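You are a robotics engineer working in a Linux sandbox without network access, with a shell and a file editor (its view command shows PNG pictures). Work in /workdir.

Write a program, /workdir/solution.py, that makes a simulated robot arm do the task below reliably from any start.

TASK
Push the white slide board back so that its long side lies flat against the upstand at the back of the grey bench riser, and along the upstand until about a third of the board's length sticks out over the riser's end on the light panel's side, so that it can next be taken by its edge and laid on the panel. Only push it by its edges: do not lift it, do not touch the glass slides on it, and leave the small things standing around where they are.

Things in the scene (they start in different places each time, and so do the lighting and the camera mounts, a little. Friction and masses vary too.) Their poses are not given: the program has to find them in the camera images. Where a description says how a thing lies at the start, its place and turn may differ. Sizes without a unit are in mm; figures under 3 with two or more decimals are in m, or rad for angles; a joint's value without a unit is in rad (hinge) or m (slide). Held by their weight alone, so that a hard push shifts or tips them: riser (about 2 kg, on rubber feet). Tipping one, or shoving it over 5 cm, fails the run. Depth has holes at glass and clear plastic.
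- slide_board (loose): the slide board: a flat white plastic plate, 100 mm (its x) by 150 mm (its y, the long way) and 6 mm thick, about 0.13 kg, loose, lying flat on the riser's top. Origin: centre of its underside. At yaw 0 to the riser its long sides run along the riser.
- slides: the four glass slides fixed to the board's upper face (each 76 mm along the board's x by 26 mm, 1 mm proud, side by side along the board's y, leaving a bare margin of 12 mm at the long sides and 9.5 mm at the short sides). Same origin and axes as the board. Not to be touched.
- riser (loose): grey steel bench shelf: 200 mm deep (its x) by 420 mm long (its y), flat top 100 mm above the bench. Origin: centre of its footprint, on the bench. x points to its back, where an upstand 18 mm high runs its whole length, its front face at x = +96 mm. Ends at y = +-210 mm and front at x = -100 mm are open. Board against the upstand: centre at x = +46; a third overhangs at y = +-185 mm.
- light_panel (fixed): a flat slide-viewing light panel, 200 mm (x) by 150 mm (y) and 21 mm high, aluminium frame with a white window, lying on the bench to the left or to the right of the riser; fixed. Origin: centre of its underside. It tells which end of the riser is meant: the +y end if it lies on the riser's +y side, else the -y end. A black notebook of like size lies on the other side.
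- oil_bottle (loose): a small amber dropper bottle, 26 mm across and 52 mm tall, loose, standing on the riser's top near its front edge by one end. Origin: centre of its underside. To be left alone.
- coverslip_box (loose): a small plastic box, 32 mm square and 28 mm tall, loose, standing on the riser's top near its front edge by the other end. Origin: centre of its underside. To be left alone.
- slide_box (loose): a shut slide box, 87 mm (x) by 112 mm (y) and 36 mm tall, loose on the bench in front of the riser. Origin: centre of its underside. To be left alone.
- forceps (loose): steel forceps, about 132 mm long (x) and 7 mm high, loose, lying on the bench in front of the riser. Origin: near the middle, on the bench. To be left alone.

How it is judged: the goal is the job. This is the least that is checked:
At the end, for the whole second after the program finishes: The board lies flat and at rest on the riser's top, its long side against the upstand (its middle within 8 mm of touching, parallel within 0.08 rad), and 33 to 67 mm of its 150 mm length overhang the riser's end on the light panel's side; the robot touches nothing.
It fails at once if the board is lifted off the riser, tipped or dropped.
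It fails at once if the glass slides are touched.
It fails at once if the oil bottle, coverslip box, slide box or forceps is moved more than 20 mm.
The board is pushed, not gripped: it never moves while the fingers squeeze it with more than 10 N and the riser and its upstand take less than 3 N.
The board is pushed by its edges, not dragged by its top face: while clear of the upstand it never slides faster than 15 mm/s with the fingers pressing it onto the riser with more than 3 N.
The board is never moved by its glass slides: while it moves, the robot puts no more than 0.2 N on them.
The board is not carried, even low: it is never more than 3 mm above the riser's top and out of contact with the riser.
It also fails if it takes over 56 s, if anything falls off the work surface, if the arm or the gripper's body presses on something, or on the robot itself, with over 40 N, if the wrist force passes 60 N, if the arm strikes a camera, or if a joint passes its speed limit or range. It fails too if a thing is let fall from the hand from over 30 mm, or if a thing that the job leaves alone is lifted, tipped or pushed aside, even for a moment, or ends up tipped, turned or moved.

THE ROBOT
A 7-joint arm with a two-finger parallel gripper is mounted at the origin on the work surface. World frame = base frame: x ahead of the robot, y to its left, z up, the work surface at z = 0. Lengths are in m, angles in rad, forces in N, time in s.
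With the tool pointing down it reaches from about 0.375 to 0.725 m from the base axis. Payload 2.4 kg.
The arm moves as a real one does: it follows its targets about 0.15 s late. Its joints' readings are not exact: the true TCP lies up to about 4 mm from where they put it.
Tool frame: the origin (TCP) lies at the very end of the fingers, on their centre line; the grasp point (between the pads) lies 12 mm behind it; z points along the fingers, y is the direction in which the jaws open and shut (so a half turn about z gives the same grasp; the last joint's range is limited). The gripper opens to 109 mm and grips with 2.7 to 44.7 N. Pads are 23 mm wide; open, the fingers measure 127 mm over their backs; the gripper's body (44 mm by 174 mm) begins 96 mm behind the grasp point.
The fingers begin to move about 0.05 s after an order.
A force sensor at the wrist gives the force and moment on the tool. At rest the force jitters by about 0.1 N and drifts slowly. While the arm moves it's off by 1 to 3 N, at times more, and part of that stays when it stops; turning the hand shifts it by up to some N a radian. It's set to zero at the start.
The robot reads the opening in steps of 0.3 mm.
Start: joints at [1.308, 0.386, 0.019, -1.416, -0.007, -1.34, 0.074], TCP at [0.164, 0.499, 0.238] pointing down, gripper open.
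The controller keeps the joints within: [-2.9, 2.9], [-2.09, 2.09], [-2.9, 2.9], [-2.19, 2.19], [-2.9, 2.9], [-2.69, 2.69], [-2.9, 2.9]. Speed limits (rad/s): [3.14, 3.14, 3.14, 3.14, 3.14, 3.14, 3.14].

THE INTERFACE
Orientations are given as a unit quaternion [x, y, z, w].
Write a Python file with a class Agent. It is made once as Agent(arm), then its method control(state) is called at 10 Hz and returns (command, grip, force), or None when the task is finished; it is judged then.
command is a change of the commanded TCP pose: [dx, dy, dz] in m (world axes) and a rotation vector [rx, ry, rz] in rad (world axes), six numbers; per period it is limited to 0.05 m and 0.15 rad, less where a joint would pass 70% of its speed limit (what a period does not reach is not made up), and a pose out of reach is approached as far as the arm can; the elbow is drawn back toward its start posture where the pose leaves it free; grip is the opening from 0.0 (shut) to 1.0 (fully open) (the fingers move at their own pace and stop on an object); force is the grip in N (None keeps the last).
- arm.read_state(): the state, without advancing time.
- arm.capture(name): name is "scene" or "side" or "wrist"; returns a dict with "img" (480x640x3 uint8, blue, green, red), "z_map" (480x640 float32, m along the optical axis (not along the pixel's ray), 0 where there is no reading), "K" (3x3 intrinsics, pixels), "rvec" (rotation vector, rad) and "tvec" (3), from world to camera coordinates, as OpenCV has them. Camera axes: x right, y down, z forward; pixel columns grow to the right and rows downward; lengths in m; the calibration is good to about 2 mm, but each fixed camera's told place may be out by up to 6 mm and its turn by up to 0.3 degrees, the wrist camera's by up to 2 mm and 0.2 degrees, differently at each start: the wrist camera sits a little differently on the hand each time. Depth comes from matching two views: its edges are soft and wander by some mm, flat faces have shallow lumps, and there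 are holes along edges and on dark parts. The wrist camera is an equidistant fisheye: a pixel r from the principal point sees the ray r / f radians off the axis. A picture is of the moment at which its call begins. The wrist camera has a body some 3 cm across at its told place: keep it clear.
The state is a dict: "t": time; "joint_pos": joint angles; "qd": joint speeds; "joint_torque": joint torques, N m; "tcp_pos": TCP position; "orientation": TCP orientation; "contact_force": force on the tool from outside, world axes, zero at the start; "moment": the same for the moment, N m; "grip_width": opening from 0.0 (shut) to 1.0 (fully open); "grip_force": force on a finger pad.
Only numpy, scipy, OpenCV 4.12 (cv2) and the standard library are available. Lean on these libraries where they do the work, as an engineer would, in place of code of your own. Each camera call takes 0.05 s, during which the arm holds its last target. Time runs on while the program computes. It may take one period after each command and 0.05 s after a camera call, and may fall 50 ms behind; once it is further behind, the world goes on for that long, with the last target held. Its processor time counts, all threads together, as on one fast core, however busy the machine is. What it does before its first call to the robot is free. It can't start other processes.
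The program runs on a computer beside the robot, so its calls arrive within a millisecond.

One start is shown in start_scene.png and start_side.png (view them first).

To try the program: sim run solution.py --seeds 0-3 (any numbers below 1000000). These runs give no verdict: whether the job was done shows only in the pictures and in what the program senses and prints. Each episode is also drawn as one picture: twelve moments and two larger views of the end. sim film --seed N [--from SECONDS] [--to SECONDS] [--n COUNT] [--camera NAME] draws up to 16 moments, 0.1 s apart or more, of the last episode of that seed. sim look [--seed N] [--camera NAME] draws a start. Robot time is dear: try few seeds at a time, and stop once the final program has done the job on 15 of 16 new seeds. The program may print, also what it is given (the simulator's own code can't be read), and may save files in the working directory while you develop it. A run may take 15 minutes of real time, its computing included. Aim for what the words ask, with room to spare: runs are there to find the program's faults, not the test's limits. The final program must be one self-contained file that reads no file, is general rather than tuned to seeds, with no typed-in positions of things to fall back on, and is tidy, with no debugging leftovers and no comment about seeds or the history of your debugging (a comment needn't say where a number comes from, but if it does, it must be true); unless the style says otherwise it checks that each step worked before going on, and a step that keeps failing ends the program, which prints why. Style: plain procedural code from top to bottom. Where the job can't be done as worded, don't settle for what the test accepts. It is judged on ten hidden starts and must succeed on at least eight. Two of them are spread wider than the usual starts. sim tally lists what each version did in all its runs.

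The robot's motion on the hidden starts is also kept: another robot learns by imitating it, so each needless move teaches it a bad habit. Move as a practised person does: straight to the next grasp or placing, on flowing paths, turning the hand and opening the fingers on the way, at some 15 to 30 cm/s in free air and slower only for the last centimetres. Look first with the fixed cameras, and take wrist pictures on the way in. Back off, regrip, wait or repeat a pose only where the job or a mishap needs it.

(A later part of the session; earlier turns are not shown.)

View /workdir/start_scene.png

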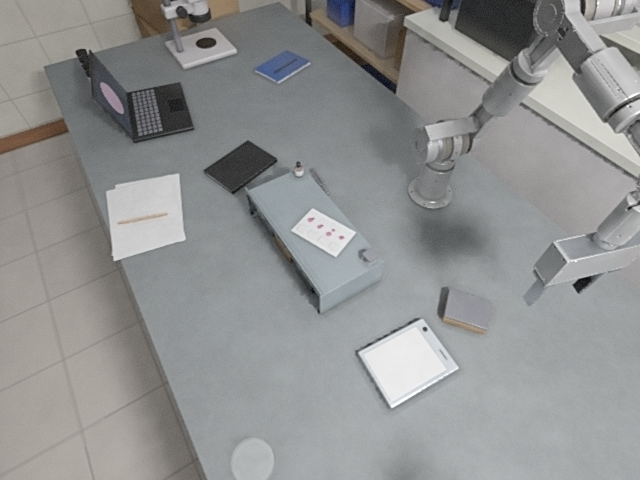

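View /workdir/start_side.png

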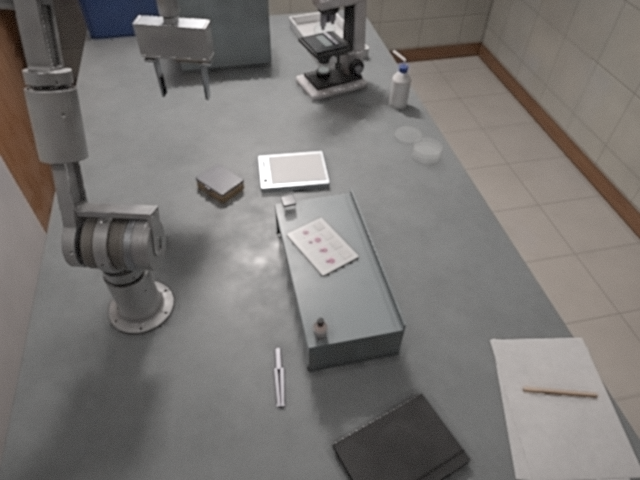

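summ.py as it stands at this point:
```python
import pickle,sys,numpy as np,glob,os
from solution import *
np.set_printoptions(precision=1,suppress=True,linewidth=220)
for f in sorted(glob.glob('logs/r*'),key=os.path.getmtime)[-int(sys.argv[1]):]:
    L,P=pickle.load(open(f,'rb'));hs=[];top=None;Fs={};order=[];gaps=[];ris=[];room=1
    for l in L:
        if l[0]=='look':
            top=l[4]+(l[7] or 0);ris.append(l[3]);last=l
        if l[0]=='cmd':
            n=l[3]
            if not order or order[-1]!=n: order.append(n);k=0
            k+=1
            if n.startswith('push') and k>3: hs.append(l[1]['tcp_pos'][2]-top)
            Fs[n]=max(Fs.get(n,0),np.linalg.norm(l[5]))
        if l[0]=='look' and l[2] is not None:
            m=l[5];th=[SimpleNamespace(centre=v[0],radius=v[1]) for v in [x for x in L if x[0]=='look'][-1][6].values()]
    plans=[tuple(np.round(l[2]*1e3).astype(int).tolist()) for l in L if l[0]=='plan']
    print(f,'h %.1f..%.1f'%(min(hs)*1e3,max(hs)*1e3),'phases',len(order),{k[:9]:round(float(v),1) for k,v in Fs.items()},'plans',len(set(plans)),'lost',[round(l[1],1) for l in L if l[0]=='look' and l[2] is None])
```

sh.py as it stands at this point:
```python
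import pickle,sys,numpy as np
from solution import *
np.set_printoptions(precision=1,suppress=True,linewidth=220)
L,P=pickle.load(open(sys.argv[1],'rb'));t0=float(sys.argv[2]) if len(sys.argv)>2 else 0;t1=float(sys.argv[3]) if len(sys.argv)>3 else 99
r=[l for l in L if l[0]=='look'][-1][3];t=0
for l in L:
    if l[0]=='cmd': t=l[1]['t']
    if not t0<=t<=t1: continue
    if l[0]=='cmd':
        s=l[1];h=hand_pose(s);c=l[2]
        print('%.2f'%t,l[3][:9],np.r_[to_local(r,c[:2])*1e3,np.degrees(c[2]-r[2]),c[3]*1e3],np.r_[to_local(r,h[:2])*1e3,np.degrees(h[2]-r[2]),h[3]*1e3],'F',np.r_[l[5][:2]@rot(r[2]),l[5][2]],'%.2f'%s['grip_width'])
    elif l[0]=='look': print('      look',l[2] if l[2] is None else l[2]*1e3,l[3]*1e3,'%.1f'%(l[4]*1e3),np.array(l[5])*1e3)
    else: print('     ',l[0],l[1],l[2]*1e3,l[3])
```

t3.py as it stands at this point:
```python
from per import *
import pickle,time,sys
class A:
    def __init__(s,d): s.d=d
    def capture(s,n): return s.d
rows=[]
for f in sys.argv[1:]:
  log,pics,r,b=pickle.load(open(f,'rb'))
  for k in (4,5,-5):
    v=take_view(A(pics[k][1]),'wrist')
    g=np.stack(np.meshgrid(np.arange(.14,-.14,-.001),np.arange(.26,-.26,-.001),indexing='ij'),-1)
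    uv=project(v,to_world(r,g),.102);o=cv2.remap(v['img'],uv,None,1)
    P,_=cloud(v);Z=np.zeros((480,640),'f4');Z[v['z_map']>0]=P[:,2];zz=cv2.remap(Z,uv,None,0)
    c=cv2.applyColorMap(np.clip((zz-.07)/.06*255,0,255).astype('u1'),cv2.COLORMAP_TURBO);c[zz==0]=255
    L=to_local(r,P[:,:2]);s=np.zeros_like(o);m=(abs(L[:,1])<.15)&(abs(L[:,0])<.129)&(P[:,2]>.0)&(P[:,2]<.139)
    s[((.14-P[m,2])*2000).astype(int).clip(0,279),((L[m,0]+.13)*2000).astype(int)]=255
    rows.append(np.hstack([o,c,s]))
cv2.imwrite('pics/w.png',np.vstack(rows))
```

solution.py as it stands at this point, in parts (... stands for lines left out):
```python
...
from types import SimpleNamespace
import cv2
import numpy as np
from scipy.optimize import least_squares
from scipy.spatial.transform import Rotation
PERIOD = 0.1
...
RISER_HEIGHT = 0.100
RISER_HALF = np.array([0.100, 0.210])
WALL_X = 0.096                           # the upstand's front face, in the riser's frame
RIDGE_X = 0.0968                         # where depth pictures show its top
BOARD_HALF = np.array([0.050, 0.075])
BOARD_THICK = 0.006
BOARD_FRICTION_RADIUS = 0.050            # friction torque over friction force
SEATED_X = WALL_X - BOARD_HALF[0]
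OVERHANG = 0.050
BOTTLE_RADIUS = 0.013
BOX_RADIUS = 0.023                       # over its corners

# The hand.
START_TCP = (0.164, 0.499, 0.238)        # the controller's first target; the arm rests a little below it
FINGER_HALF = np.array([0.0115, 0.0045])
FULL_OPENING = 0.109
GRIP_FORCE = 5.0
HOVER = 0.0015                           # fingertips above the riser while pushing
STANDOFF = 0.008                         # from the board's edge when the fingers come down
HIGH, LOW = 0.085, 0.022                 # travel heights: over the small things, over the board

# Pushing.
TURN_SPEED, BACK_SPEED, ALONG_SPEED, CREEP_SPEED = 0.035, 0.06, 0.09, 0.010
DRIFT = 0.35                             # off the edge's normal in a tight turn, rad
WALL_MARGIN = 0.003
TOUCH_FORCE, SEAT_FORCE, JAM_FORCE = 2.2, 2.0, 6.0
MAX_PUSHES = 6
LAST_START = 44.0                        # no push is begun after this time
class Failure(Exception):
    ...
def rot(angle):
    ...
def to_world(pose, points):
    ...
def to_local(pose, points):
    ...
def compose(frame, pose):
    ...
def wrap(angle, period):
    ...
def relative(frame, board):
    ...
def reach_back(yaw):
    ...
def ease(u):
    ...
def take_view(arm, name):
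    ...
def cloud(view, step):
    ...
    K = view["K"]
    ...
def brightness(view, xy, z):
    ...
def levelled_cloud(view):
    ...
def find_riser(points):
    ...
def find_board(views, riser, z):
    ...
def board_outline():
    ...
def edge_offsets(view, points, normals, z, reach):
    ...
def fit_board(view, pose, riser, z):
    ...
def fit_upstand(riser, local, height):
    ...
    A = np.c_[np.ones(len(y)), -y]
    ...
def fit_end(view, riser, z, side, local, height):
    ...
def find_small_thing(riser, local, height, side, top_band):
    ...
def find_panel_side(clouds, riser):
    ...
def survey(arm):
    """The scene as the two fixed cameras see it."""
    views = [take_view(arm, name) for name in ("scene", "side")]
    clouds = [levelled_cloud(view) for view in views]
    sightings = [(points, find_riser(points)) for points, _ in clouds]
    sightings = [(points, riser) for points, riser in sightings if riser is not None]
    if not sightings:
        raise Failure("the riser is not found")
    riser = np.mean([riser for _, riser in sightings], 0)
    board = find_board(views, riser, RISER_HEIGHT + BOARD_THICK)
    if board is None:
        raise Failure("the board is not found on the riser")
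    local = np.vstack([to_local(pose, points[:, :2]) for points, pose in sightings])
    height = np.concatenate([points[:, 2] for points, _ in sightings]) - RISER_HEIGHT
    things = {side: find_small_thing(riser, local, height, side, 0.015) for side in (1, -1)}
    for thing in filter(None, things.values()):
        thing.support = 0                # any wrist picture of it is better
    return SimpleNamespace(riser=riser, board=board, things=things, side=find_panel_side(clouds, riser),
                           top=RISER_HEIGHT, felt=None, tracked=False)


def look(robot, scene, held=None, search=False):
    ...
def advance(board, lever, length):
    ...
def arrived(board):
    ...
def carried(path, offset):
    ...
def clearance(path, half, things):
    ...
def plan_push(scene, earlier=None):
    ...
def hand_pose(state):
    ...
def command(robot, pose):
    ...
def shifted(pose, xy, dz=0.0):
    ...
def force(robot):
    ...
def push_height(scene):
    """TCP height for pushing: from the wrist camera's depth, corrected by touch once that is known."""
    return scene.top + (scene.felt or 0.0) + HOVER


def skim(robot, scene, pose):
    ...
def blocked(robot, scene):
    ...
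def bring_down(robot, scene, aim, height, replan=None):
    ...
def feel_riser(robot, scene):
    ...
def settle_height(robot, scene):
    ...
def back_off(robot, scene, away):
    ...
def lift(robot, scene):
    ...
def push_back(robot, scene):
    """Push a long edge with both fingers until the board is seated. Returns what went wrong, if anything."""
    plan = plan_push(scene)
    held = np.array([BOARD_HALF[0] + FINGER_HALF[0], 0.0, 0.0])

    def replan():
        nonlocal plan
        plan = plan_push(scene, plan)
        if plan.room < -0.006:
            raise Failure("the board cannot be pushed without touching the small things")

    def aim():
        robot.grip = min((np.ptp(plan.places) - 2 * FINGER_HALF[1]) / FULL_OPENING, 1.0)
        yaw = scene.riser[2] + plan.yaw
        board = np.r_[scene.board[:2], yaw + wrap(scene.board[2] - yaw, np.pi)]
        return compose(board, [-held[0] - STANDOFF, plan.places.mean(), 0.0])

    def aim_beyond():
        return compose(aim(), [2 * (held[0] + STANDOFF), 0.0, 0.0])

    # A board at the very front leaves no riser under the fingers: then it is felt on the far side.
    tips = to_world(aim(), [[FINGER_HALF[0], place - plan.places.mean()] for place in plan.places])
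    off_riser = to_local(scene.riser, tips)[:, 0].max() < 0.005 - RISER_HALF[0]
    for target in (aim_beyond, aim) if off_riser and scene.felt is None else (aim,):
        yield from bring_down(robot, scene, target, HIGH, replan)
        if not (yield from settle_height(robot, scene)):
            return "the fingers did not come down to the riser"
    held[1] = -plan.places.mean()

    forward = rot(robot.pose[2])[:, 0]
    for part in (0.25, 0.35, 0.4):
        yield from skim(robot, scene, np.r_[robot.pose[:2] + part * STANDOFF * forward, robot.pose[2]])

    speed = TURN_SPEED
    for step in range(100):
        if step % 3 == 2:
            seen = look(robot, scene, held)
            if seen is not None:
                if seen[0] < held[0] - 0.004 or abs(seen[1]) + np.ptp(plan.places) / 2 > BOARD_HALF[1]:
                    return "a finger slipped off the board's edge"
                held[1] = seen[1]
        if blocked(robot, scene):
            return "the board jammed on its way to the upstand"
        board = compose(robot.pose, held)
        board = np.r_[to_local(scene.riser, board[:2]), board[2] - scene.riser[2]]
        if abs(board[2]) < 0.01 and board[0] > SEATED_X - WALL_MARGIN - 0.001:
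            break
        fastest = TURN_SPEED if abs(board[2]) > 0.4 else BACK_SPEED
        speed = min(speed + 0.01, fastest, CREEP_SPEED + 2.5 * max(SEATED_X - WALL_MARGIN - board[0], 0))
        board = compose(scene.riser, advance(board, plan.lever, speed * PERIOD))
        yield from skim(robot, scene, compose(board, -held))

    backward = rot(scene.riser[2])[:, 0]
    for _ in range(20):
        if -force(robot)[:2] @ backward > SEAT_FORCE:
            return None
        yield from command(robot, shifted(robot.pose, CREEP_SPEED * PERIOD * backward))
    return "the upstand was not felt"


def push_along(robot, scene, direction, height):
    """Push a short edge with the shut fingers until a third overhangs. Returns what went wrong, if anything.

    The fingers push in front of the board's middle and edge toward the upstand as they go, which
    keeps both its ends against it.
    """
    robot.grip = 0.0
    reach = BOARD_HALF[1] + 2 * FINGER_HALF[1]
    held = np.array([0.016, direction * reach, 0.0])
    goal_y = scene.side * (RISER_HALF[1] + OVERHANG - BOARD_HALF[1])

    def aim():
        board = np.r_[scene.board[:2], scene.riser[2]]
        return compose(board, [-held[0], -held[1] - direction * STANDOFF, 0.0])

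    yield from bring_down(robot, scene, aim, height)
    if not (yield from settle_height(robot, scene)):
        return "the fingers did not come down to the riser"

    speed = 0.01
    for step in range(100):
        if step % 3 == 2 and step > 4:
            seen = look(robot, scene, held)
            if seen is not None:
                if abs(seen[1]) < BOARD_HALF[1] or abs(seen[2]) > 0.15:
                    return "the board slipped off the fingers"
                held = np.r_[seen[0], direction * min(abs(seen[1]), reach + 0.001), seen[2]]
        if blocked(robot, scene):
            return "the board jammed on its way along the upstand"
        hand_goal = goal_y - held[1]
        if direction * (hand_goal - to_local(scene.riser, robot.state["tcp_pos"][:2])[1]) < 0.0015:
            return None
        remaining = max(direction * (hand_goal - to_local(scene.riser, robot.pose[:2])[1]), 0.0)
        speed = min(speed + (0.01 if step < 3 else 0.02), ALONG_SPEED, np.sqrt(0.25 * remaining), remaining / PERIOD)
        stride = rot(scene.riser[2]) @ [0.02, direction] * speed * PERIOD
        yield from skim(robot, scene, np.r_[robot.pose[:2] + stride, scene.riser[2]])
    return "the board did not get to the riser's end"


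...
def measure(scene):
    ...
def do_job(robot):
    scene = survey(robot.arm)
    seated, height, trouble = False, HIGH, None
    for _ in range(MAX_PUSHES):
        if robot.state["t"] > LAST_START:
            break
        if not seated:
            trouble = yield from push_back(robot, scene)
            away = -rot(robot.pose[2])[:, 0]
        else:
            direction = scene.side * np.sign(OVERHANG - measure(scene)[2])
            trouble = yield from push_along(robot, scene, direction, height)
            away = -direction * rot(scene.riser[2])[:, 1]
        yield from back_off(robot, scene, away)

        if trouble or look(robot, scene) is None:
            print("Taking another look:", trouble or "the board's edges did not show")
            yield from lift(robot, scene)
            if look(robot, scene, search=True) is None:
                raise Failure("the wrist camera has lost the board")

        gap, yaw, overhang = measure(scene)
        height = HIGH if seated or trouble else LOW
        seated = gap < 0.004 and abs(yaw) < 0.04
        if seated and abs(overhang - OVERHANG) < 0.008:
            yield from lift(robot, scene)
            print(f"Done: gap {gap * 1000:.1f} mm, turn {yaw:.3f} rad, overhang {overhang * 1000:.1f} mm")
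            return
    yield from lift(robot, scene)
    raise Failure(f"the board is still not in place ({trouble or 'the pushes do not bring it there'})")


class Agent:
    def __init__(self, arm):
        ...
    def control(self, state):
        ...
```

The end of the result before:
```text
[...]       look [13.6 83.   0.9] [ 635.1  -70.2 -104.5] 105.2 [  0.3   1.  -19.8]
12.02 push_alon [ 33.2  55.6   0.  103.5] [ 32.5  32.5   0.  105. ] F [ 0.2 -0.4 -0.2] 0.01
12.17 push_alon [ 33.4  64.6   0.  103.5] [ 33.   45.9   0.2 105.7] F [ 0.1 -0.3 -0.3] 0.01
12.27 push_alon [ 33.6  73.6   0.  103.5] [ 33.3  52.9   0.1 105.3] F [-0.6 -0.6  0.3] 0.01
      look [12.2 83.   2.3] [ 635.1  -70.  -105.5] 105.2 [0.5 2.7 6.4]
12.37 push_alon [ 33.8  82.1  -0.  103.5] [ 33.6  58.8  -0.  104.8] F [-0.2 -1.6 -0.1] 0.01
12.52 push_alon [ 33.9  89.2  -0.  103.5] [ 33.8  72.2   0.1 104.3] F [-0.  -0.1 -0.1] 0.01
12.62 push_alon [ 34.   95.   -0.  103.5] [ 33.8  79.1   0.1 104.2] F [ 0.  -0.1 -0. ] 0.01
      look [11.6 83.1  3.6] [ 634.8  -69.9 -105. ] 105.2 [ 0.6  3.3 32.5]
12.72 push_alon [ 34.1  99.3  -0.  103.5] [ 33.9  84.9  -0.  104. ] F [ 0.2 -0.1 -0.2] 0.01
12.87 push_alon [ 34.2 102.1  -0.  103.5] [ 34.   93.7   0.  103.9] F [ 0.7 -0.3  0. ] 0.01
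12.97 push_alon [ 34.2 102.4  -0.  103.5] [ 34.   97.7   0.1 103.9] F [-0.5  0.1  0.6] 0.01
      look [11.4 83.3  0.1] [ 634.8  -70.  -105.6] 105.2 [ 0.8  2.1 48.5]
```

```bash
cd /workdir; python3 - <<'E'
s=open('solution.py').read()
def rep(a,b):
    global s
    assert s.count(a)==1,(a,s.count(a)); s=s.replace(a,b)
rep('''HOVER = 0.0015                           # fingertips above the riser while pushing
''','''HOVER = 0.0017                           # fingertips above the riser while pushing
DIP = 0.0015                             # joint friction lowers them so much when a descent turns into a push
''')
rep("top=RISER_HEIGHT, felt=None, tracked=False)","top=RISER_HEIGHT, felt=None, hover=HOVER, tracked=False)")
rep("(scene.felt or 0.0) + HOVER","(scene.felt or 0.0) + scene.hover")
rep('''    plan = plan_push(scene)
''','''    plan = plan_push(scene)
    scene.hover = HOVER
''')
rep('''    robot.grip = 0.0
''','''    robot.grip = 0.0
    scene.hover = HOVER + DIP
''')
rep('''        stride = rot''','''        scene.hover = HOVER + DIP * (1 - ease(step / 10))
        stride = rot''')
open('solution.py','w').write(s)
E
cat solution.py > reach.py; cat >> reach.py <<'E'

def do_job(robot):
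    def go(r,b,z,n):
        s=robot.pose;r0=np.hypot(*s[:2]);b0=np.arctan2(s[1],s[0])
        for u in ease(np.arange(1,n+1)/n):
            yield from command(robot,np.r_[rot(b0+(b-b0)*u)@[r0+(r-r0)*u,0],s[2]*(1-u),s[3]+(z-s[3])*u])
        for _ in range(5): yield from command(robot,robot.pose)
        print(r,z,((hand_pose(robot.state)-robot.pose)*1e3).round(1),robot.state['joint_pos'].round(2),robot.state['contact_force'].round(1))
    yield from go(.34,.05,.2,22)
    yield from go(.33,.05,.105,8)
    yield from go(.31,.05,.105,4)
    yield from go(.33,.05,.2,8)
    yield from go(.73,.1,.19,18)
    yield from go(.75,.1,.105,8)
    yield from go(.77,.1,.105,4)
    yield from go(.79,.1,.105,4)
E
sim run reach.py --seeds 24
```

```text
seed 24: ran (12.9 s)
  peaks (forces smoothed over 0.04 s; joint_speed as a share of its limit): {'wrist_N': 1.16, 'joint_speed': 0.37}
  printed:
    0.34 0.2 [ 0.4 -0.1  0.9  0.5] [ 0.53  0.1  -0.4  -1.93  0.04 -1.12  0.11] [ 0.3  0.6 -0.2]
    0.33 0.105 [ 0.2 -0.3  1.1  0.6] [ 0.47  0.22 -0.36 -2.12  0.11 -0.82  0.05] [ 0.2  0.7 -0.3]
    0.31 0.105 [0.1 0.6 3.8 0.5] [ 0.53  0.18 -0.4  -2.17  0.1  -0.81  0.06] [ 0.2  0.4 -0.3]
    0.33 0.2 [ 0.2 -0.3  0.6  0.4] [ 0.52  0.07 -0.38 -1.95  0.03 -1.12  0.13] [ 0.3  0.  -0.2]
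    0.73 0.19 [ 0.5 -0.3  1.   0.2] [ 0.14  0.92  0.03 -0.59 -0.03 -1.63  0.16] [ 0.3  0.7 -0.2]
    0.75 0.105 [ 0.1 -0.3  0.9 -0. ] [ 0.12  0.99  0.08 -0.68 -0.07 -1.48  0.17] [0.2 0.5 0. ]
    0.77 0.105 [ 0.  -0.3  0.9  0.5] [ 0.11  1.06  0.14 -0.52 -0.12 -1.56  0.18] [ 0.3  0.4 -0.1]
    0.79 0.105 [ 0.2 -1.2 -0.1  0.6] [ 0.12  1.17  0.2  -0.27 -0.19 -1.71  0.17] [0.3 0.5 0.1]
seed 24 drawn, picture: /workdir/pics/film_47_24.png
1 run
```

```bash
cd /workdir; sed 's/max() < 0.005 - RISER_HALF\[0\]/max() < 1/' solution.py | cat - tail.py > fa.py
python3 - <<'E'
s=open('solution.py').read()
s=s.replace("    goal_y = scene.side * (RISER_HALF[1] + OVERHANG - BOARD_HALF[1])","    N.append(1)\n    goal_y = scene.side * (RISER_HALF[1] + OVERHANG - BOARD_HALF[1] + 0.011*(len(N)==1))")
s=s.replace("        if seated and abs(overhang","        print(round(robot.state['t'],1),gap,yaw,overhang,trouble)\n        if len(N)==2: seated=False; N.append(1)\n        if seated and abs(overhang")
open('fb.py','w').write(s+"\nN=[]\n"+open('tail.py').read())
E
sim run fa.py --seeds 5 & sleep 1; sim run fb.py --seeds 7; wait; python3 summ.py 2
```

```text
seed 5: ran (17.31 s, 0.11 s of it while the program computed)
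  peaks (forces smoothed over 0.04 s; joint_speed as a share of its limit): {'wrist_N': 10.76, 'joint_speed': 0.17}
  printed:
    Done: gap 1.8 mm, turn 0.000 rad, overhang 50.6 mm
    logs/r511_-13.pkl yaw -10 room 69 [-55.  55.] side 1 felt 0.0022545017216313995 lost looks 0
seed 5 drawn, picture: /workdir/pics/film_48_5.png
1 run
seed 7: ran (19.46 s, 0.11 s of it while the program computed)
  peaks (forces smoothed over 0.04 s; joint_speed as a share of its limit): {'wrist_N': 8.47, 'joint_speed': 0.2}
  printed:
    6.2 0.0006035087192496416 0.0016099949586376727 -0.057360744237108185 None
    10.7 0.0020434671409804914 0.0018139410640705123 0.05946512342063079 None
    14.0 0.00247671206693343 -0.0010787848126581068 0.0497492853932712 None
    17.4 0.00054732114868241 -0.0005727984963044275 0.0514486069304185 None
    Done: gap 0.5 mm, turn -0.001 rad, overhang 51.4 mm
    logs/r504_129.pkl yaw -0 room 14 [-55.  10.] side 1 felt 0.0009772184993743632 lost looks 2
seed 7 drawn, picture: /workdir/pics/film_49_7.png
1 run
logs/r511_-13.pkl h 1.6..3.3 phases 12 {'bring_dow': 3.0, 'feel_rise': 0.5, 'settle_he': 10.4, 'push_back': 2.6, 'back_off': 7.1, 'push_alon': 1.0, 'lift': 1.3} plans 1 lost []
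logs/r504_129.pkl h 0.7..3.8 phases 18 {'bring_dow': 3.4, 'feel_rise': 0.6, 'settle_he': 9.4, 'push_back': 2.5, 'back_off': 7.2, 'push_alon': 1.2, 'lift': 1.6} plans 2 lost [1.4, 14.6]
```

View /workdir/pics/film_49_7.png

```bash
cd /workdir; cat > chk.py <<'E'
# independent picture of the end state: last wrist picture rectified in the riser frame, with expected outlines
import pickle,sys,glob,os
from solution import *
class A:
    def __init__(s,d): s.d=d
    def capture(s,n): return s.d
rows=[]
for f in sorted(glob.glob('logs/r*'),key=os.path.getmtime)[-int(sys.argv[1]):]:
    L,P=pickle.load(open(f,'rb'));l=[x for x in L if x[0]=='look'][-1];r=l[3];v=take_view(A(P[-1][2]),'wrist')
    sd=np.sign(to_local(r,P[-1][1]['tcp_pos'][:2])[1])
    g=np.stack(np.meshgrid(np.arange(.12,-.11,-.0006),sd*np.arange(.28,.06,-.0006),indexing='ij'),-1)
    o=np.nan_to_num(brightness(v,to_world(r,g),l[4]+.003)).astype('u1');o=cv2.cvtColor(o,8)
    for y in(.21,.26,.11):
        j=int((.28-y)/.0006);o[:25,j]=(0,0,255);o[230:260,j]=(0,0,255)
    for x in(.096,-.004): o[int((.12-x)/.0006),:25]=(0,0,255)
    cv2.putText(o,f[5:-4],(5,375),0,.5,(0,255,255));rows.append(o)
while len(rows)%4: rows.append(rows[0]*0)
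cv2.imwrite('pics/w.png',np.vstack([np.hstack(rows[i:i+4]) for i in range(0,len(rows),4)]))
E
python3 chk.py 8; python3 sh.py logs/r504_129.pkl 6 11 | grep look
```

View /workdir/pics/w.png

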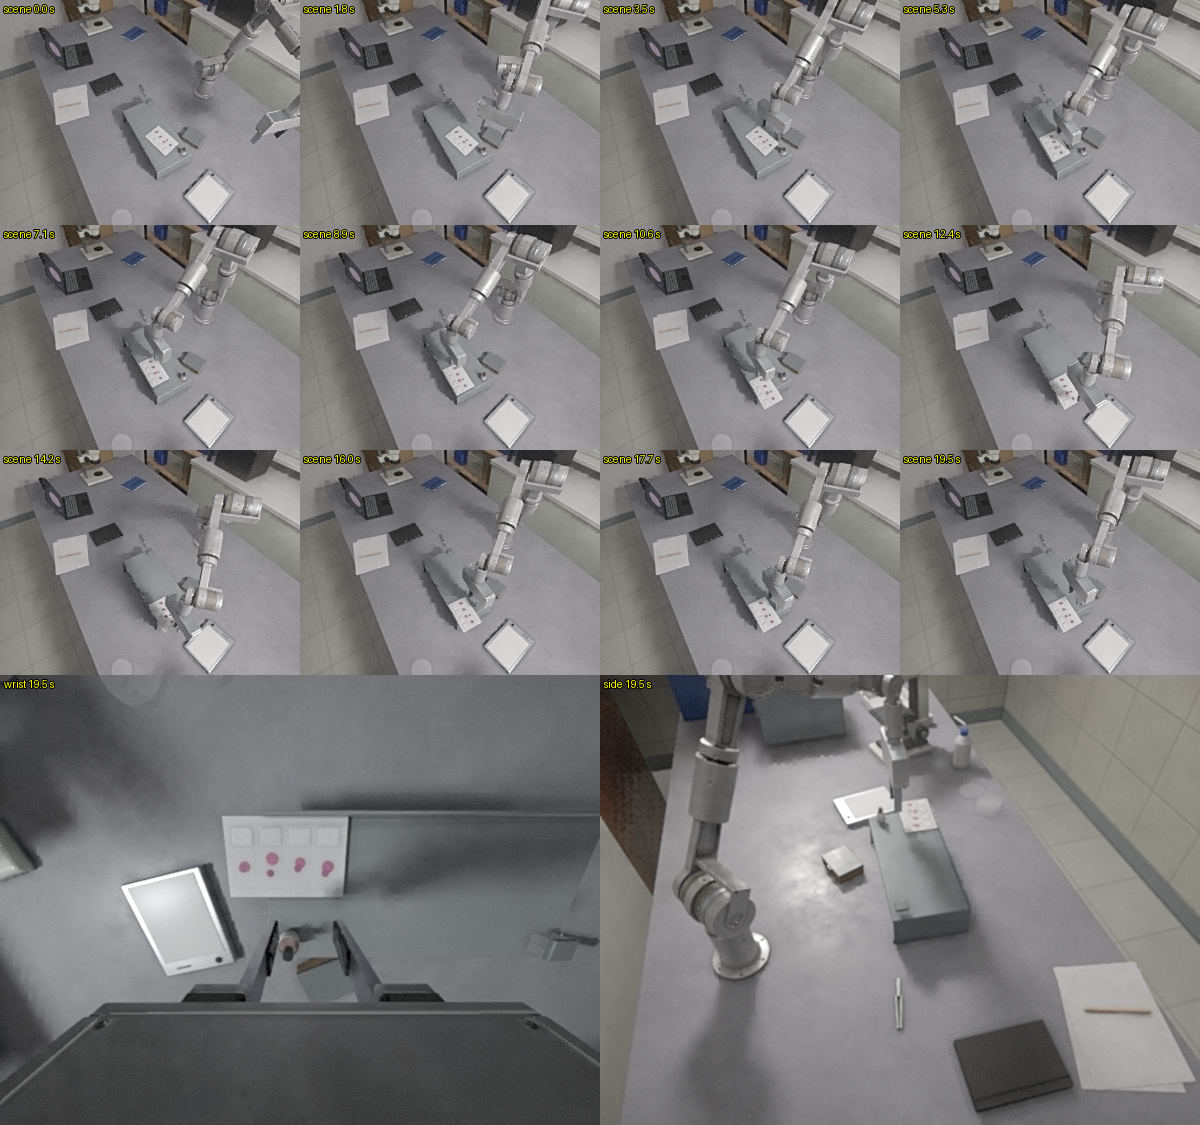

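```text
      look [61.6 -0.5  2.1] [506.1 133.4 -65.1] 101.7 [  0.6   1.6 -57.4]
      look [17.4 84.8 -1.9] [507.3 133.5 -65.9] 101.7 [  1.7  -1.2 -54. ]
      look [15.3 84.9 -2.9] [507.2 133.5 -66.6] 101.7 [  2.   -0.8 -28.1]
      look [14.2 85.  -1.4] [507.  132.9 -65.9] 101.7 [ 1.8 -1.5 -1. ]
      look [13.5 85.2 -0.5] [507.  132.9 -66.3] 101.8 [ 2.  -0.3 26.5]
      look [13.6 84.9 -3.3] [506.9 132.4 -65.8] 101.8 [ 2.2 -1.3 51.4]
      look [13.2 84.9  1.9] [506.8 133.7 -66.1] 101.8 [ 2.   3.3 59. ]
      look [12.3 86.4 -2.3] [506.8 133.5 -66.3] 101.8 [ 2.   1.8 59.5]
```

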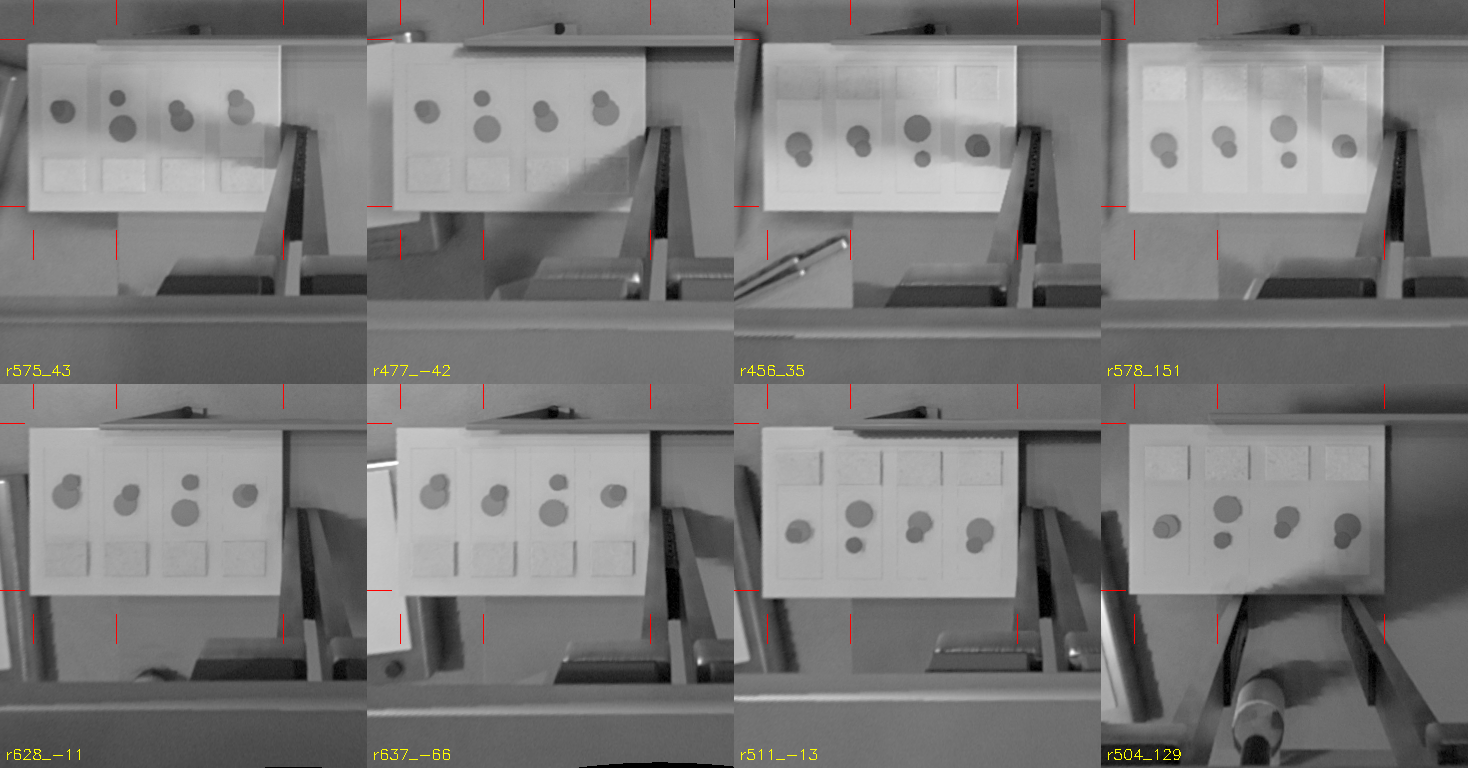

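```bash
cd /workdir; sed -n '225,700p' solution.py; sim tally
```

```text
    if len(y) < 100 or np.std(y) < 0.05:
        return riser
    A = np.c_[np.ones(len(y)), -y]
    start = np.linalg.lstsq(A, x - RIDGE_X, rcond=None)[0]
    shift, turn = least_squares(lambda p: A @ p - x + RIDGE_X, start, lambda p: A, loss="cauchy", f_scale=0.002).x
    return compose(riser, [shift, 0.0, turn])


def fit_end(view, riser, z, side, local, height):
    """The riser's pose corrected along its length by its end on this side, if that shows.

    The end lies between the last points on the top and the first rays that cross its plane.
    """
    end = RISER_HALF[1]
    beyond = side * local[:, 1] - end
    eye = to_local(riser, view["origin"][:2])
    drop = view["origin"][2] - z
    crossing = eye + (local - eye) * (drop / (drop - height).clip(1e-3))[:, None]
    crossing_beyond = side * crossing[:, 1] - end
    near = abs(crossing_beyond) < 0.03
    top = near & (abs(height) < 0.002)
    past = near & (height < -0.010)
    found = []
    for x in np.arange(-0.09, 0.08, 0.01):
        strip = abs(crossing[:, 0] - x) < 0.005
        if (top & strip).sum() > 5 and (past & strip).sum() > 5:
            last, first = beyond[top & strip].max(), crossing_beyond[past & strip].min()
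            if abs(first - last) < 0.008:
                found.append((last + first) / 2)
    return compose(riser, [0.0, side * np.median(found), 0.0]) if len(found) >= 4 else riser


def find_small_thing(riser, local, height, side, top_band):
    """What stands on the riser's front by one end, or None. Its support is the number of points on its top."""
    there = ((abs(local[:, 0] + 0.055) < 0.06) & (abs(side * local[:, 1] - 0.165) < 0.06)
             & (height > 0.016) & (height < 0.058))
    if there.sum() < 15:
        return None
    tallest = np.percentile(height[there], 90)
    top = local[there & (height > tallest - top_band)]
    return SimpleNamespace(centre=to_world(riser, np.median(top, 0)), support=len(top),
                           radius=BOTTLE_RADIUS if tallest > 0.040 else BOX_RADIUS)


def find_panel_side(clouds, riser):
    """+1 or -1: the end of the riser beyond which the low flat thing is white rather than black."""
    shade = {}
    for side in (1, -1):
        shades = []
        for points, grey in clouds:
            x, y = to_local(riser, points[:, :2]).T
            flat = (abs(x) < 0.22) & (abs(side * y - 0.43) < 0.2) & (abs(points[:, 2] - 0.018) < 0.008)
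            if flat.sum() > 500:
                shades.append(np.median(grey[flat]) / np.median(grey[abs(points[:, 2]) < 0.005]))
        shade[side] = min(shades, default=1.0)
    if abs(shade[1] - shade[-1]) < 0.2:
        raise Failure("the light panel cannot be told from the notebook")
    return max(shade, key=shade.get)


def survey(arm):
    """The scene as the two fixed cameras see it."""
    views = [take_view(arm, name) for name in ("scene", "side")]
    clouds = [levelled_cloud(view) for view in views]
    sightings = [(points, find_riser(points)) for points, _ in clouds]
    sightings = [(points, riser) for points, riser in sightings if riser is not None]
    if not sightings:
        raise Failure("the riser is not found")
    riser = np.mean([riser for _, riser in sightings], 0)
    board = find_board(views, riser, RISER_HEIGHT + BOARD_THICK)
    if board is None:
        raise Failure("the board is not found on the riser")
    local = np.vstack([to_local(pose, points[:, :2]) for points, pose in sightings])
    height = np.concatenate([points[:, 2] for points, _ in sightings]) - RISER_HEIGHT
    things = {side: find_small_thing(riser, local, height, side, 0.015) for side in (1, -1)}
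    for thing in filter(None, things.values()):
        thing.support = 0                # any wrist picture of it is better
    return SimpleNamespace(riser=riser, board=board, things=things, side=find_panel_side(clouds, riser),
                           top=RISER_HEIGHT, felt=None, hover=HOVER, tracked=False)


def look(robot, scene, held=None, search=False):
    """Update the scene from a wrist picture. Returns the board's pose in the hand's frame, or None.

    The board is sought at held in the hand's frame, or else where it was last seen; with search,
    also all over the riser.
    """
    hand = hand_pose(robot.arm.read_state())
    view = take_view(robot.arm, "wrist")
    points, _ = cloud(view, 2)
    local = to_local(scene.riser, points[:, :2])
    on_riser = np.all(abs(local) < RISER_HALF + 0.05, 1) & (points[:, 2] < RISER_HEIGHT + 0.065)
    bare = (np.all(abs(local) < RISER_HALF - 0.02, 1) & (abs(points[:, 2] - scene.top) < 0.012)
            & np.any(abs(to_local(scene.board, points[:, :2])) > BOARD_HALF + 0.02, 1)
            & (np.linalg.norm(points[:, :2] - hand[:2], axis=1) < 0.15))
    if bare.sum() < 500:
        return None
    scene.top = np.median(points[bare, 2])
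    height = points[:, 2] - scene.top
    scene.riser = fit_upstand(scene.riser, local[on_riser], height[on_riser])

    local = to_local(scene.riser, points[:, :2])
    if hand[3] > scene.top + 0.065:
        for side, known in scene.things.items():
            thing = find_small_thing(scene.riser, local[on_riser], height[on_riser], side, 0.005)
            if thing and (not known or thing.support > known.support
                          and np.linalg.norm(thing.centre - known.centre) < 0.025):
                scene.things[side] = thing
    scene.riser = fit_end(view, scene.riser, scene.top, scene.side, local, height)

    z = scene.top + BOARD_THICK
    board = fit_board(view, scene.board if held is None else compose(hand, held), scene.riser, z)
    if board is None and search:
        rough = find_board([view], scene.riser, z)
        board = None if rough is None else fit_board(view, rough, scene.riser, z)
    if board is None:
        return None
    scene.board, scene.tracked = board, True
    return relative(hand, board)


# ---------------------------------------------------------------- planning the push to the upstand

def advance(board, lever, length):
    """The board's next pose in the riser's frame, pushed by a long edge and steered square.

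    The finger nearer the riser's front does the turning; its lever sets how tight the turn can
    be. The back corner is kept just clear of the upstand, so that the board cannot wedge.
    """
    x, y, yaw = board
    tightest = 0.8 * (lever * np.cos(DRIFT) + BOARD_HALF[0] * np.sin(DRIFT)) / BOARD_FRICTION_RADIUS ** 2
    curvature = min(tightest, abs(yaw) / max(SEATED_X - x - 0.012, length))
    heading = yaw + np.sign(yaw) * DRIFT * curvature / tightest
    yaw -= np.sign(yaw) * min(abs(yaw), curvature * length)
    limit = WALL_X - WALL_MARGIN - reach_back(yaw)
    return np.array([min(x + length * np.cos(heading), max(limit, x - 0.3 * length)),
                     y + length * np.sin(heading), yaw])


def arrived(board):
    return abs(board[2]) < 1e-3 and board[0] > SEATED_X - WALL_MARGIN - 1e-4


def carried(path, offset):
    """Where a point fixed to the board goes along a path of poses."""
    cos, sin = np.cos(path[:, 2]), np.sin(path[:, 2])
    return path + np.c_[cos * offset[0] - sin * offset[1], sin * offset[0] + cos * offset[1], 0 * cos]


def clearance(path, half, things):
    """Least distance between the small things and a rectangle moved along a path of poses."""
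    least = np.inf
    cos, sin = np.cos(path[:, 2]), np.sin(path[:, 2])
    for centre, radius in things:
        dx, dy = (centre - path[:, :2]).T
        outside = (abs(np.c_[cos * dx + sin * dy, cos * dy - sin * dx]) - half).clip(0)
        least = min(least, np.linalg.norm(outside, axis=1).min() - radius)
    return least


def plan_push(scene, earlier=None):
    """Choose the long edge to push and the two fingers' places on it, clear of everything else.

    Given an earlier plan, its edge is kept, and its places too unless others are clearly better.
    """
    board = relative(scene.riser, scene.board)
    things = [(to_local(scene.riser, thing.centre), thing.radius) for thing in scene.things.values() if thing]
    if earlier is None:
        yaws = [yaw for yaw in board[2] + np.array([-np.pi, 0, np.pi]) if abs(yaw) < 2.1]
    else:
        yaws = [earlier.yaw + wrap(board[2] - earlier.yaw, np.pi)]
    behind = -BOARD_HALF[0] - FINGER_HALF[0]
    plans = []
    for yaw in yaws:
        front = 1 if yaw >= 0 else -1
        for lever in (0.055, 0.045, 0.035, 0.025, 0.015):
            path = [np.r_[board[:2], yaw]]
            while not arrived(path[-1]):
                path.append(advance(path[-1], lever, 0.005))
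            path = np.array(path)
            hand_path = np.vstack([carried(path[:1], [-STANDOFF, 0]), path])
            board_room = clearance(path, BOARD_HALF, things)
            left_over = RISER_HALF[1] + OVERHANG - BOARD_HALF[1] - scene.side * path[-1, 1]
            travel = 0.005 * len(path) + abs(left_over) + 10 * max(-left_over, 0)
            for other in (0.055, 0.040, 0.025, 0.010):
                places = np.array([front * lever, -front * other])
                rooms = [board_room]
                for place in places:
                    finger = carried(hand_path, [behind, place])
                    rooms += [clearance(finger, FINGER_HALF, things), WALL_X - finger[:, 0].max() - 0.008,
                              RISER_HALF[1] - abs(finger[-1, 1])]
                cost = travel - 0.5 * (lever + other) + 1500 * np.sum((0.016 - np.array(rooms)).clip(0) ** 2)
                if earlier and set(places) == set(earlier.places):
                    cost -= 0.04
                plans.append(SimpleNamespace(cost=cost, room=min(rooms), yaw=yaw, lever=lever, places=places))
    return min(plans, key=lambda plan: plan.cost)


# ---------------------------------------------------------------- moving

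def hand_pose(state):
    axis = Rotation.from_quat(state["orientation"]).apply([1, 0, 0])
    x, y, z = state["tcp_pos"]
    return np.array([x, y, np.arctan2(axis[1], axis[0]), z])


def command(robot, pose):
    """Spend one period moving the target to this pose. The force sensor's zero follows its slow drift."""
    dx, dy, turn, dz = pose - robot.pose
    robot.pose = pose
    robot.zero = robot.zero + 0.2 * force(robot).clip(-1.0, 1.0)
    robot.state = yield np.array([dx, dy, dz, 0.0, 0.0, turn]), robot.grip, GRIP_FORCE


def shifted(pose, xy, dz=0.0):
    return pose + np.r_[xy, 0.0, dz]


def force(robot):
    return robot.state["contact_force"] - robot.zero


def push_height(scene):
    """TCP height for pushing: from the wrist camera's depth, corrected by touch once that is known."""
    return scene.top + (scene.felt or 0.0) + scene.hover


def skim(robot, scene, pose):
    """Spend one period moving to a plane pose at pushing height."""
    yield from command(robot, np.r_[pose, push_height(scene)])


def blocked(robot, scene):
    """Whether a push meets more than the board's friction, or the fingers are riding up."""
    return np.linalg.norm(force(robot)) > JAM_FORCE or robot.state["tcp_pos"][2] > push_height(scene) + 0.003


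def bring_down(robot, scene, aim, height, replan=None):
    """Rise if need be, swing over to the pose that aim() gives and come down there, in one motion.

    With replan given, wrist pictures are taken on the way in, and it is called after each one
    while the fingers are still above the small things.
    """
    start = robot.pose
    cruise = scene.top + height
    rise_time = 0.3 + 4 * (cruise - start[3]) if cruise > start[3] + 0.005 else 0.0
    move_time = max(0.5 + np.linalg.norm(aim()[:2] - start[:2]) / 0.25, 1.15 * abs(aim()[2] - start[2]))
    drop_time = 0.35 + 6 * height
    move_start = 0.7 * rise_time
    drop_start = move_start + move_time - 0.45 * drop_time
    t, step = 0.0, 0
    while t < drop_start + drop_time:
        if replan and step % 3 == 0 and -0.6 < t - drop_start < 0.7 * drop_time:
            look(robot, scene, search=t > drop_start and not scene.tracked)
            if t < drop_start + 0.3:
                replan()
        ready = scene.tracked and abs(robot.state["grip_width"] - robot.grip) < 0.1
        if ready or t < drop_start + 0.2 * drop_time:
            t += PERIOD
        elif step > (drop_start + 2.0) / PERIOD:
            raise Failure("the fingers do not take their opening" if scene.tracked
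                          else "the wrist camera does not find the board")
        step += 1
        goal = aim()
        u = ease((t - move_start) / move_time)
        radius = (1 - u) * np.linalg.norm(start[:2]) + u * np.linalg.norm(goal[:2])
        bearing = (1 - u) * np.arctan2(start[1], start[0]) + u * np.arctan2(goal[1], goal[0])
        z = start[3] + (cruise - start[3]) * (ease(t / rise_time) if rise_time else u)
        z += (push_height(scene) - cruise) * ease((t - drop_start) / drop_time)
        yield from command(robot, np.r_[rot(bearing) @ [radius, 0], (1 - u) * start[2] + u * goal[2], z])


def feel_riser(robot, scene):
    """Sink until the fingertips touch the riser, as the cameras' heights are too rough for so thin a board."""
    for _ in range(25):
        above = robot.state["tcp_pos"][2] - scene.top
        if force(robot)[2] > TOUCH_FORCE:
            if above < 0.004:
                scene.felt = above
            return
        if above < -0.007:
            return
        yield from command(robot, shifted(robot.pose, [0, 0], -0.0008))


def settle_height(robot, scene):
    """End a descent just above the riser, the first time by touching it. False if that does not work."""
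    if scene.felt is None:
        yield from feel_riser(robot, scene)
    if scene.felt is None:
        return False
    for _ in range(12):
        error = robot.state["tcp_pos"][2] - push_height(scene)
        touching = force(robot)[2] > TOUCH_FORCE
        if touching and error > 0.002:
            return False
        if not touching and abs(error) < 0.002:
            return True
        yield from skim(robot, scene, robot.pose[:3])
    return False


def back_off(robot, scene, away):
    """Take the fingers off the board's edge, so that they cannot drag it up as they rise."""
    here = np.r_[hand_pose(robot.state)[:2], robot.pose[2], max(robot.state["tcp_pos"][2], push_height(scene))]
    for distance in (0.0035, 0.0055, 0.006):
        yield from command(robot, shifted(here, distance * away))


def lift(robot, scene):
    """Raise the hand clear of everything on the riser."""
    start = robot.pose
    for u in ease(np.arange(1, 8) / 7):
        yield from command(robot, shifted(start, [0, 0], u * max(scene.top + 0.07 - start[3], 0)))


# ---------------------------------------------------------------- the two pushes

def push_back(robot, scene):
    """Push a long edge with both fingers until the board is seated. Returns what went wrong, if anything."""
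    plan = plan_push(scene)
    scene.hover = HOVER
    held = np.array([BOARD_HALF[0] + FINGER_HALF[0], 0.0, 0.0])

    def replan():
        nonlocal plan
        plan = plan_push(scene, plan)
        if plan.room < -0.006:
            raise Failure("the board cannot be pushed without touching the small things")

    def aim():
        robot.grip = min((np.ptp(plan.places) - 2 * FINGER_HALF[1]) / FULL_OPENING, 1.0)
        yaw = scene.riser[2] + plan.yaw
        board = np.r_[scene.board[:2], yaw + wrap(scene.board[2] - yaw, np.pi)]
        return compose(board, [-held[0] - STANDOFF, plan.places.mean(), 0.0])

    def aim_beyond():
        return compose(aim(), [2 * (held[0] + STANDOFF), 0.0, 0.0])

    # A board at the very front leaves no riser under the fingers: then it is felt on the far side.
    tips = to_world(aim(), [[FINGER_HALF[0], place - plan.places.mean()] for place in plan.places])
    off_riser = to_local(scene.riser, tips)[:, 0].max() < 0.005 - RISER_HALF[0]
    for target in (aim_beyond, aim) if off_riser and scene.felt is None else (aim,):
        yield from bring_down(robot, scene, target, HIGH, replan)
        if not (yield from settle_height(robot, scene)):
            return "the fingers did not come down to the riser"
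    held[1] = -plan.places.mean()

    forward = rot(robot.pose[2])[:, 0]
    for part in (0.25, 0.35, 0.4):
        yield from skim(robot, scene, np.r_[robot.pose[:2] + part * STANDOFF * forward, robot.pose[2]])

    speed = TURN_SPEED
    for step in range(100):
        if step % 3 == 2:
            seen = look(robot, scene, held)
            if seen is not None:
                if seen[0] < held[0] - 0.004 or abs(seen[1]) + np.ptp(plan.places) / 2 > BOARD_HALF[1]:
                    return "a finger slipped off the board's edge"
                held[1] = seen[1]
        if blocked(robot, scene):
            return "the board jammed on its way to the upstand"
        board = compose(robot.pose, held)
        board = np.r_[to_local(scene.riser, board[:2]), board[2] - scene.riser[2]]
        if abs(board[2]) < 0.01 and board[0] > SEATED_X - WALL_MARGIN - 0.001:
            break
        fastest = TURN_SPEED if abs(board[2]) > 0.4 else BACK_SPEED
        speed = min(speed + 0.01, fastest, CREEP_SPEED + 2.5 * max(SEATED_X - WALL_MARGIN - board[0], 0))
        board = compose(scene.riser, advance(board, plan.lever, speed * PERIOD))
        yield from skim(robot, scene, compose(board, -held))

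    backward = rot(scene.riser[2])[:, 0]
    for _ in range(20):
        if -force(robot)[:2] @ backward > SEAT_FORCE:
            return None
        yield from command(robot, shifted(robot.pose, CREEP_SPEED * PERIOD * backward))
    return "the upstand was not felt"


def push_along(robot, scene, direction, height):
    """Push a short edge with the shut fingers until a third overhangs. Returns what went wrong, if anything.

    The fingers push in front of the board's middle and edge toward the upstand as they go, which
    keeps both its ends against it.
    """
    robot.grip = 0.0
    scene.hover = HOVER + DIP
    reach = BOARD_HALF[1] + 2 * FINGER_HALF[1]
    held = np.array([0.016, direction * reach, 0.0])
    goal_y = scene.side * (RISER_HALF[1] + OVERHANG - BOARD_HALF[1])

    def aim():
        board = np.r_[scene.board[:2], scene.riser[2]]
        return compose(board, [-held[0], -held[1] - direction * STANDOFF, 0.0])

    yield from bring_down(robot, scene, aim, height)
    if not (yield from settle_height(robot, scene)):
        return "the fingers did not come down to the riser"

    speed = 0.01
    for step in range(100):
        if step % 3 == 2 and step > 4:
            seen = look(robot, scene, held)
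            if seen is not None:
                if abs(seen[1]) < BOARD_HALF[1] or abs(seen[2]) > 0.15:
                    return "the board slipped off the fingers"
                held = np.r_[seen[0], direction * min(abs(seen[1]), reach + 0.001), seen[2]]
        if blocked(robot, scene):
            return "the board jammed on its way along the upstand"
        hand_goal = goal_y - held[1]
        if direction * (hand_goal - to_local(scene.riser, robot.state["tcp_pos"][:2])[1]) < 0.0015:
            return None
        remaining = max(direction * (hand_goal - to_local(scene.riser, robot.pose[:2])[1]), 0.0)
        speed = min(speed + (0.01 if step < 3 else 0.02), ALONG_SPEED, np.sqrt(0.25 * remaining), remaining / PERIOD)
        scene.hover = HOVER + DIP * (1 - ease(step / 10))
        stride = rot(scene.riser[2]) @ [0.02, direction] * speed * PERIOD
        yield from skim(robot, scene, np.r_[robot.pose[:2] + stride, scene.riser[2]])
    return "the board did not get to the riser's end"


# ---------------------------------------------------------------- the job

def measure(scene):
    """The board's gap to the upstand at its middle, its turn from parallel, and its overhang."""
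    x, y, yaw = relative(scene.riser, scene.board)
    return SEATED_X - x, yaw, scene.side * y + BOARD_HALF[1] - RISER_HALF[1]


def do_job(robot):
    scene = survey(robot.arm)
    seated, height, trouble = False, HIGH, None
    for _ in range(MAX_PUSHES):
        if robot.state["t"] > LAST_START:
            break
        if not seated:
            trouble = yield from push_back(robot, scene)
            away = -rot(robot.pose[2])[:, 0]
        else:
            direction = scene.side * np.sign(OVERHANG - measure(scene)[2])
            trouble = yield from push_along(robot, scene, direction, height)
            away = -direction * rot(scene.riser[2])[:, 1]
        yield from back_off(robot, scene, away)

        if trouble or look(robot, scene) is None:
            print("Taking another look:", trouble or "the board's edges did not show")
            yield from lift(robot, scene)
            if look(robot, scene, search=True) is None:
                raise Failure("the wrist camera has lost the board")

        gap, yaw, overhang = measure(scene)
        height = HIGH if seated or trouble else LOW
        seated = gap < 0.004 and abs(yaw) < 0.04
        if seated and abs(overhang - OVERHANG) < 0.008:
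            yield from lift(robot, scene)
            print(f"Done: gap {gap * 1000:.1f} mm, turn {yaw:.3f} rad, overhang {overhang * 1000:.1f} mm")
            return
    yield from lift(robot, scene)
    raise Failure(f"the board is still not in place ({trouble or 'the pushes do not bring it there'})")


class Agent:
    def __init__(self, arm):
        state = arm.read_state()
        pose = np.insert(START_TCP, 2, hand_pose(state)[2])
        self.job = do_job(SimpleNamespace(arm=arm, state=state, pose=pose, grip=1.0, zero=np.zeros(3)))
        self.started = False

    def control(self, state):
        try:
            order = self.job.send(state if self.started else None)
        except StopIteration:
            return None
        except Failure as reason:
            print("Stopped:", reason)
            return None
        self.started = True
version 1, grab.py: 8 runs, on seeds 0-7; peak wrist force 0 N, highest fall 0 mm, largest shift of a thing to be left alone 0 mm
version 2, grab.py: 24 runs, on seeds 8-31; peak wrist force 0 N, highest fall 0 mm, largest shift of a thing to be left alone 0 mm
version 3, e1.py: 2 runs, on seeds 1,30; peak wrist force 26 N, highest fall 0 mm, largest shift of a thing to be left alone 0 mm
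version 4, dev.py: 1 runs, on seeds 3; peak wrist force 8 N, highest fall 0 mm, largest shift of a thing to be left alone 0 mm
version 5, dev.py: 1 runs, on seeds 1; peak wrist force 5 N, highest fall 0 mm, largest shift of a thing to be left alone 0 mm
version 6, dev.py: 1 runs, on seeds 22; peak wrist force 8 N, highest fall 0 mm, largest shift of a thing to be left alone 0 mm
version 7, dev.py: 4 runs, on seeds 4,18,25,29; peak wrist force 7 N, highest fall 0 mm, largest shift of a thing to be left alone 0 mm
version 8, dev.py: 1 runs, on seeds 18; peak wrist force 7 N, highest fall 0 mm, largest shift of a thing to be left alone 0 mm
version 9, dev.py: 4 runs, on seeds 5,13,18,28; peak wrist force 11 N, highest fall 0 mm, largest shift of a thing to be left alone 0 mm
version 10, reach.py: 1 runs, on seeds 24; peak wrist force 1 N, highest fall 0 mm, largest shift of a thing to be left alone 0 mm
version 11, fa.py: 1 runs, on seeds 5; peak wrist force 11 N, highest fall 0 mm, largest shift of a thing to be left alone 0 mm
version 12, fb.py: 1 runs, on seeds 7; peak wrist force 8 N, highest fall 0 mm, largest shift of a thing to be left alone 0 mm
The program as it stands hasn't run.
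```

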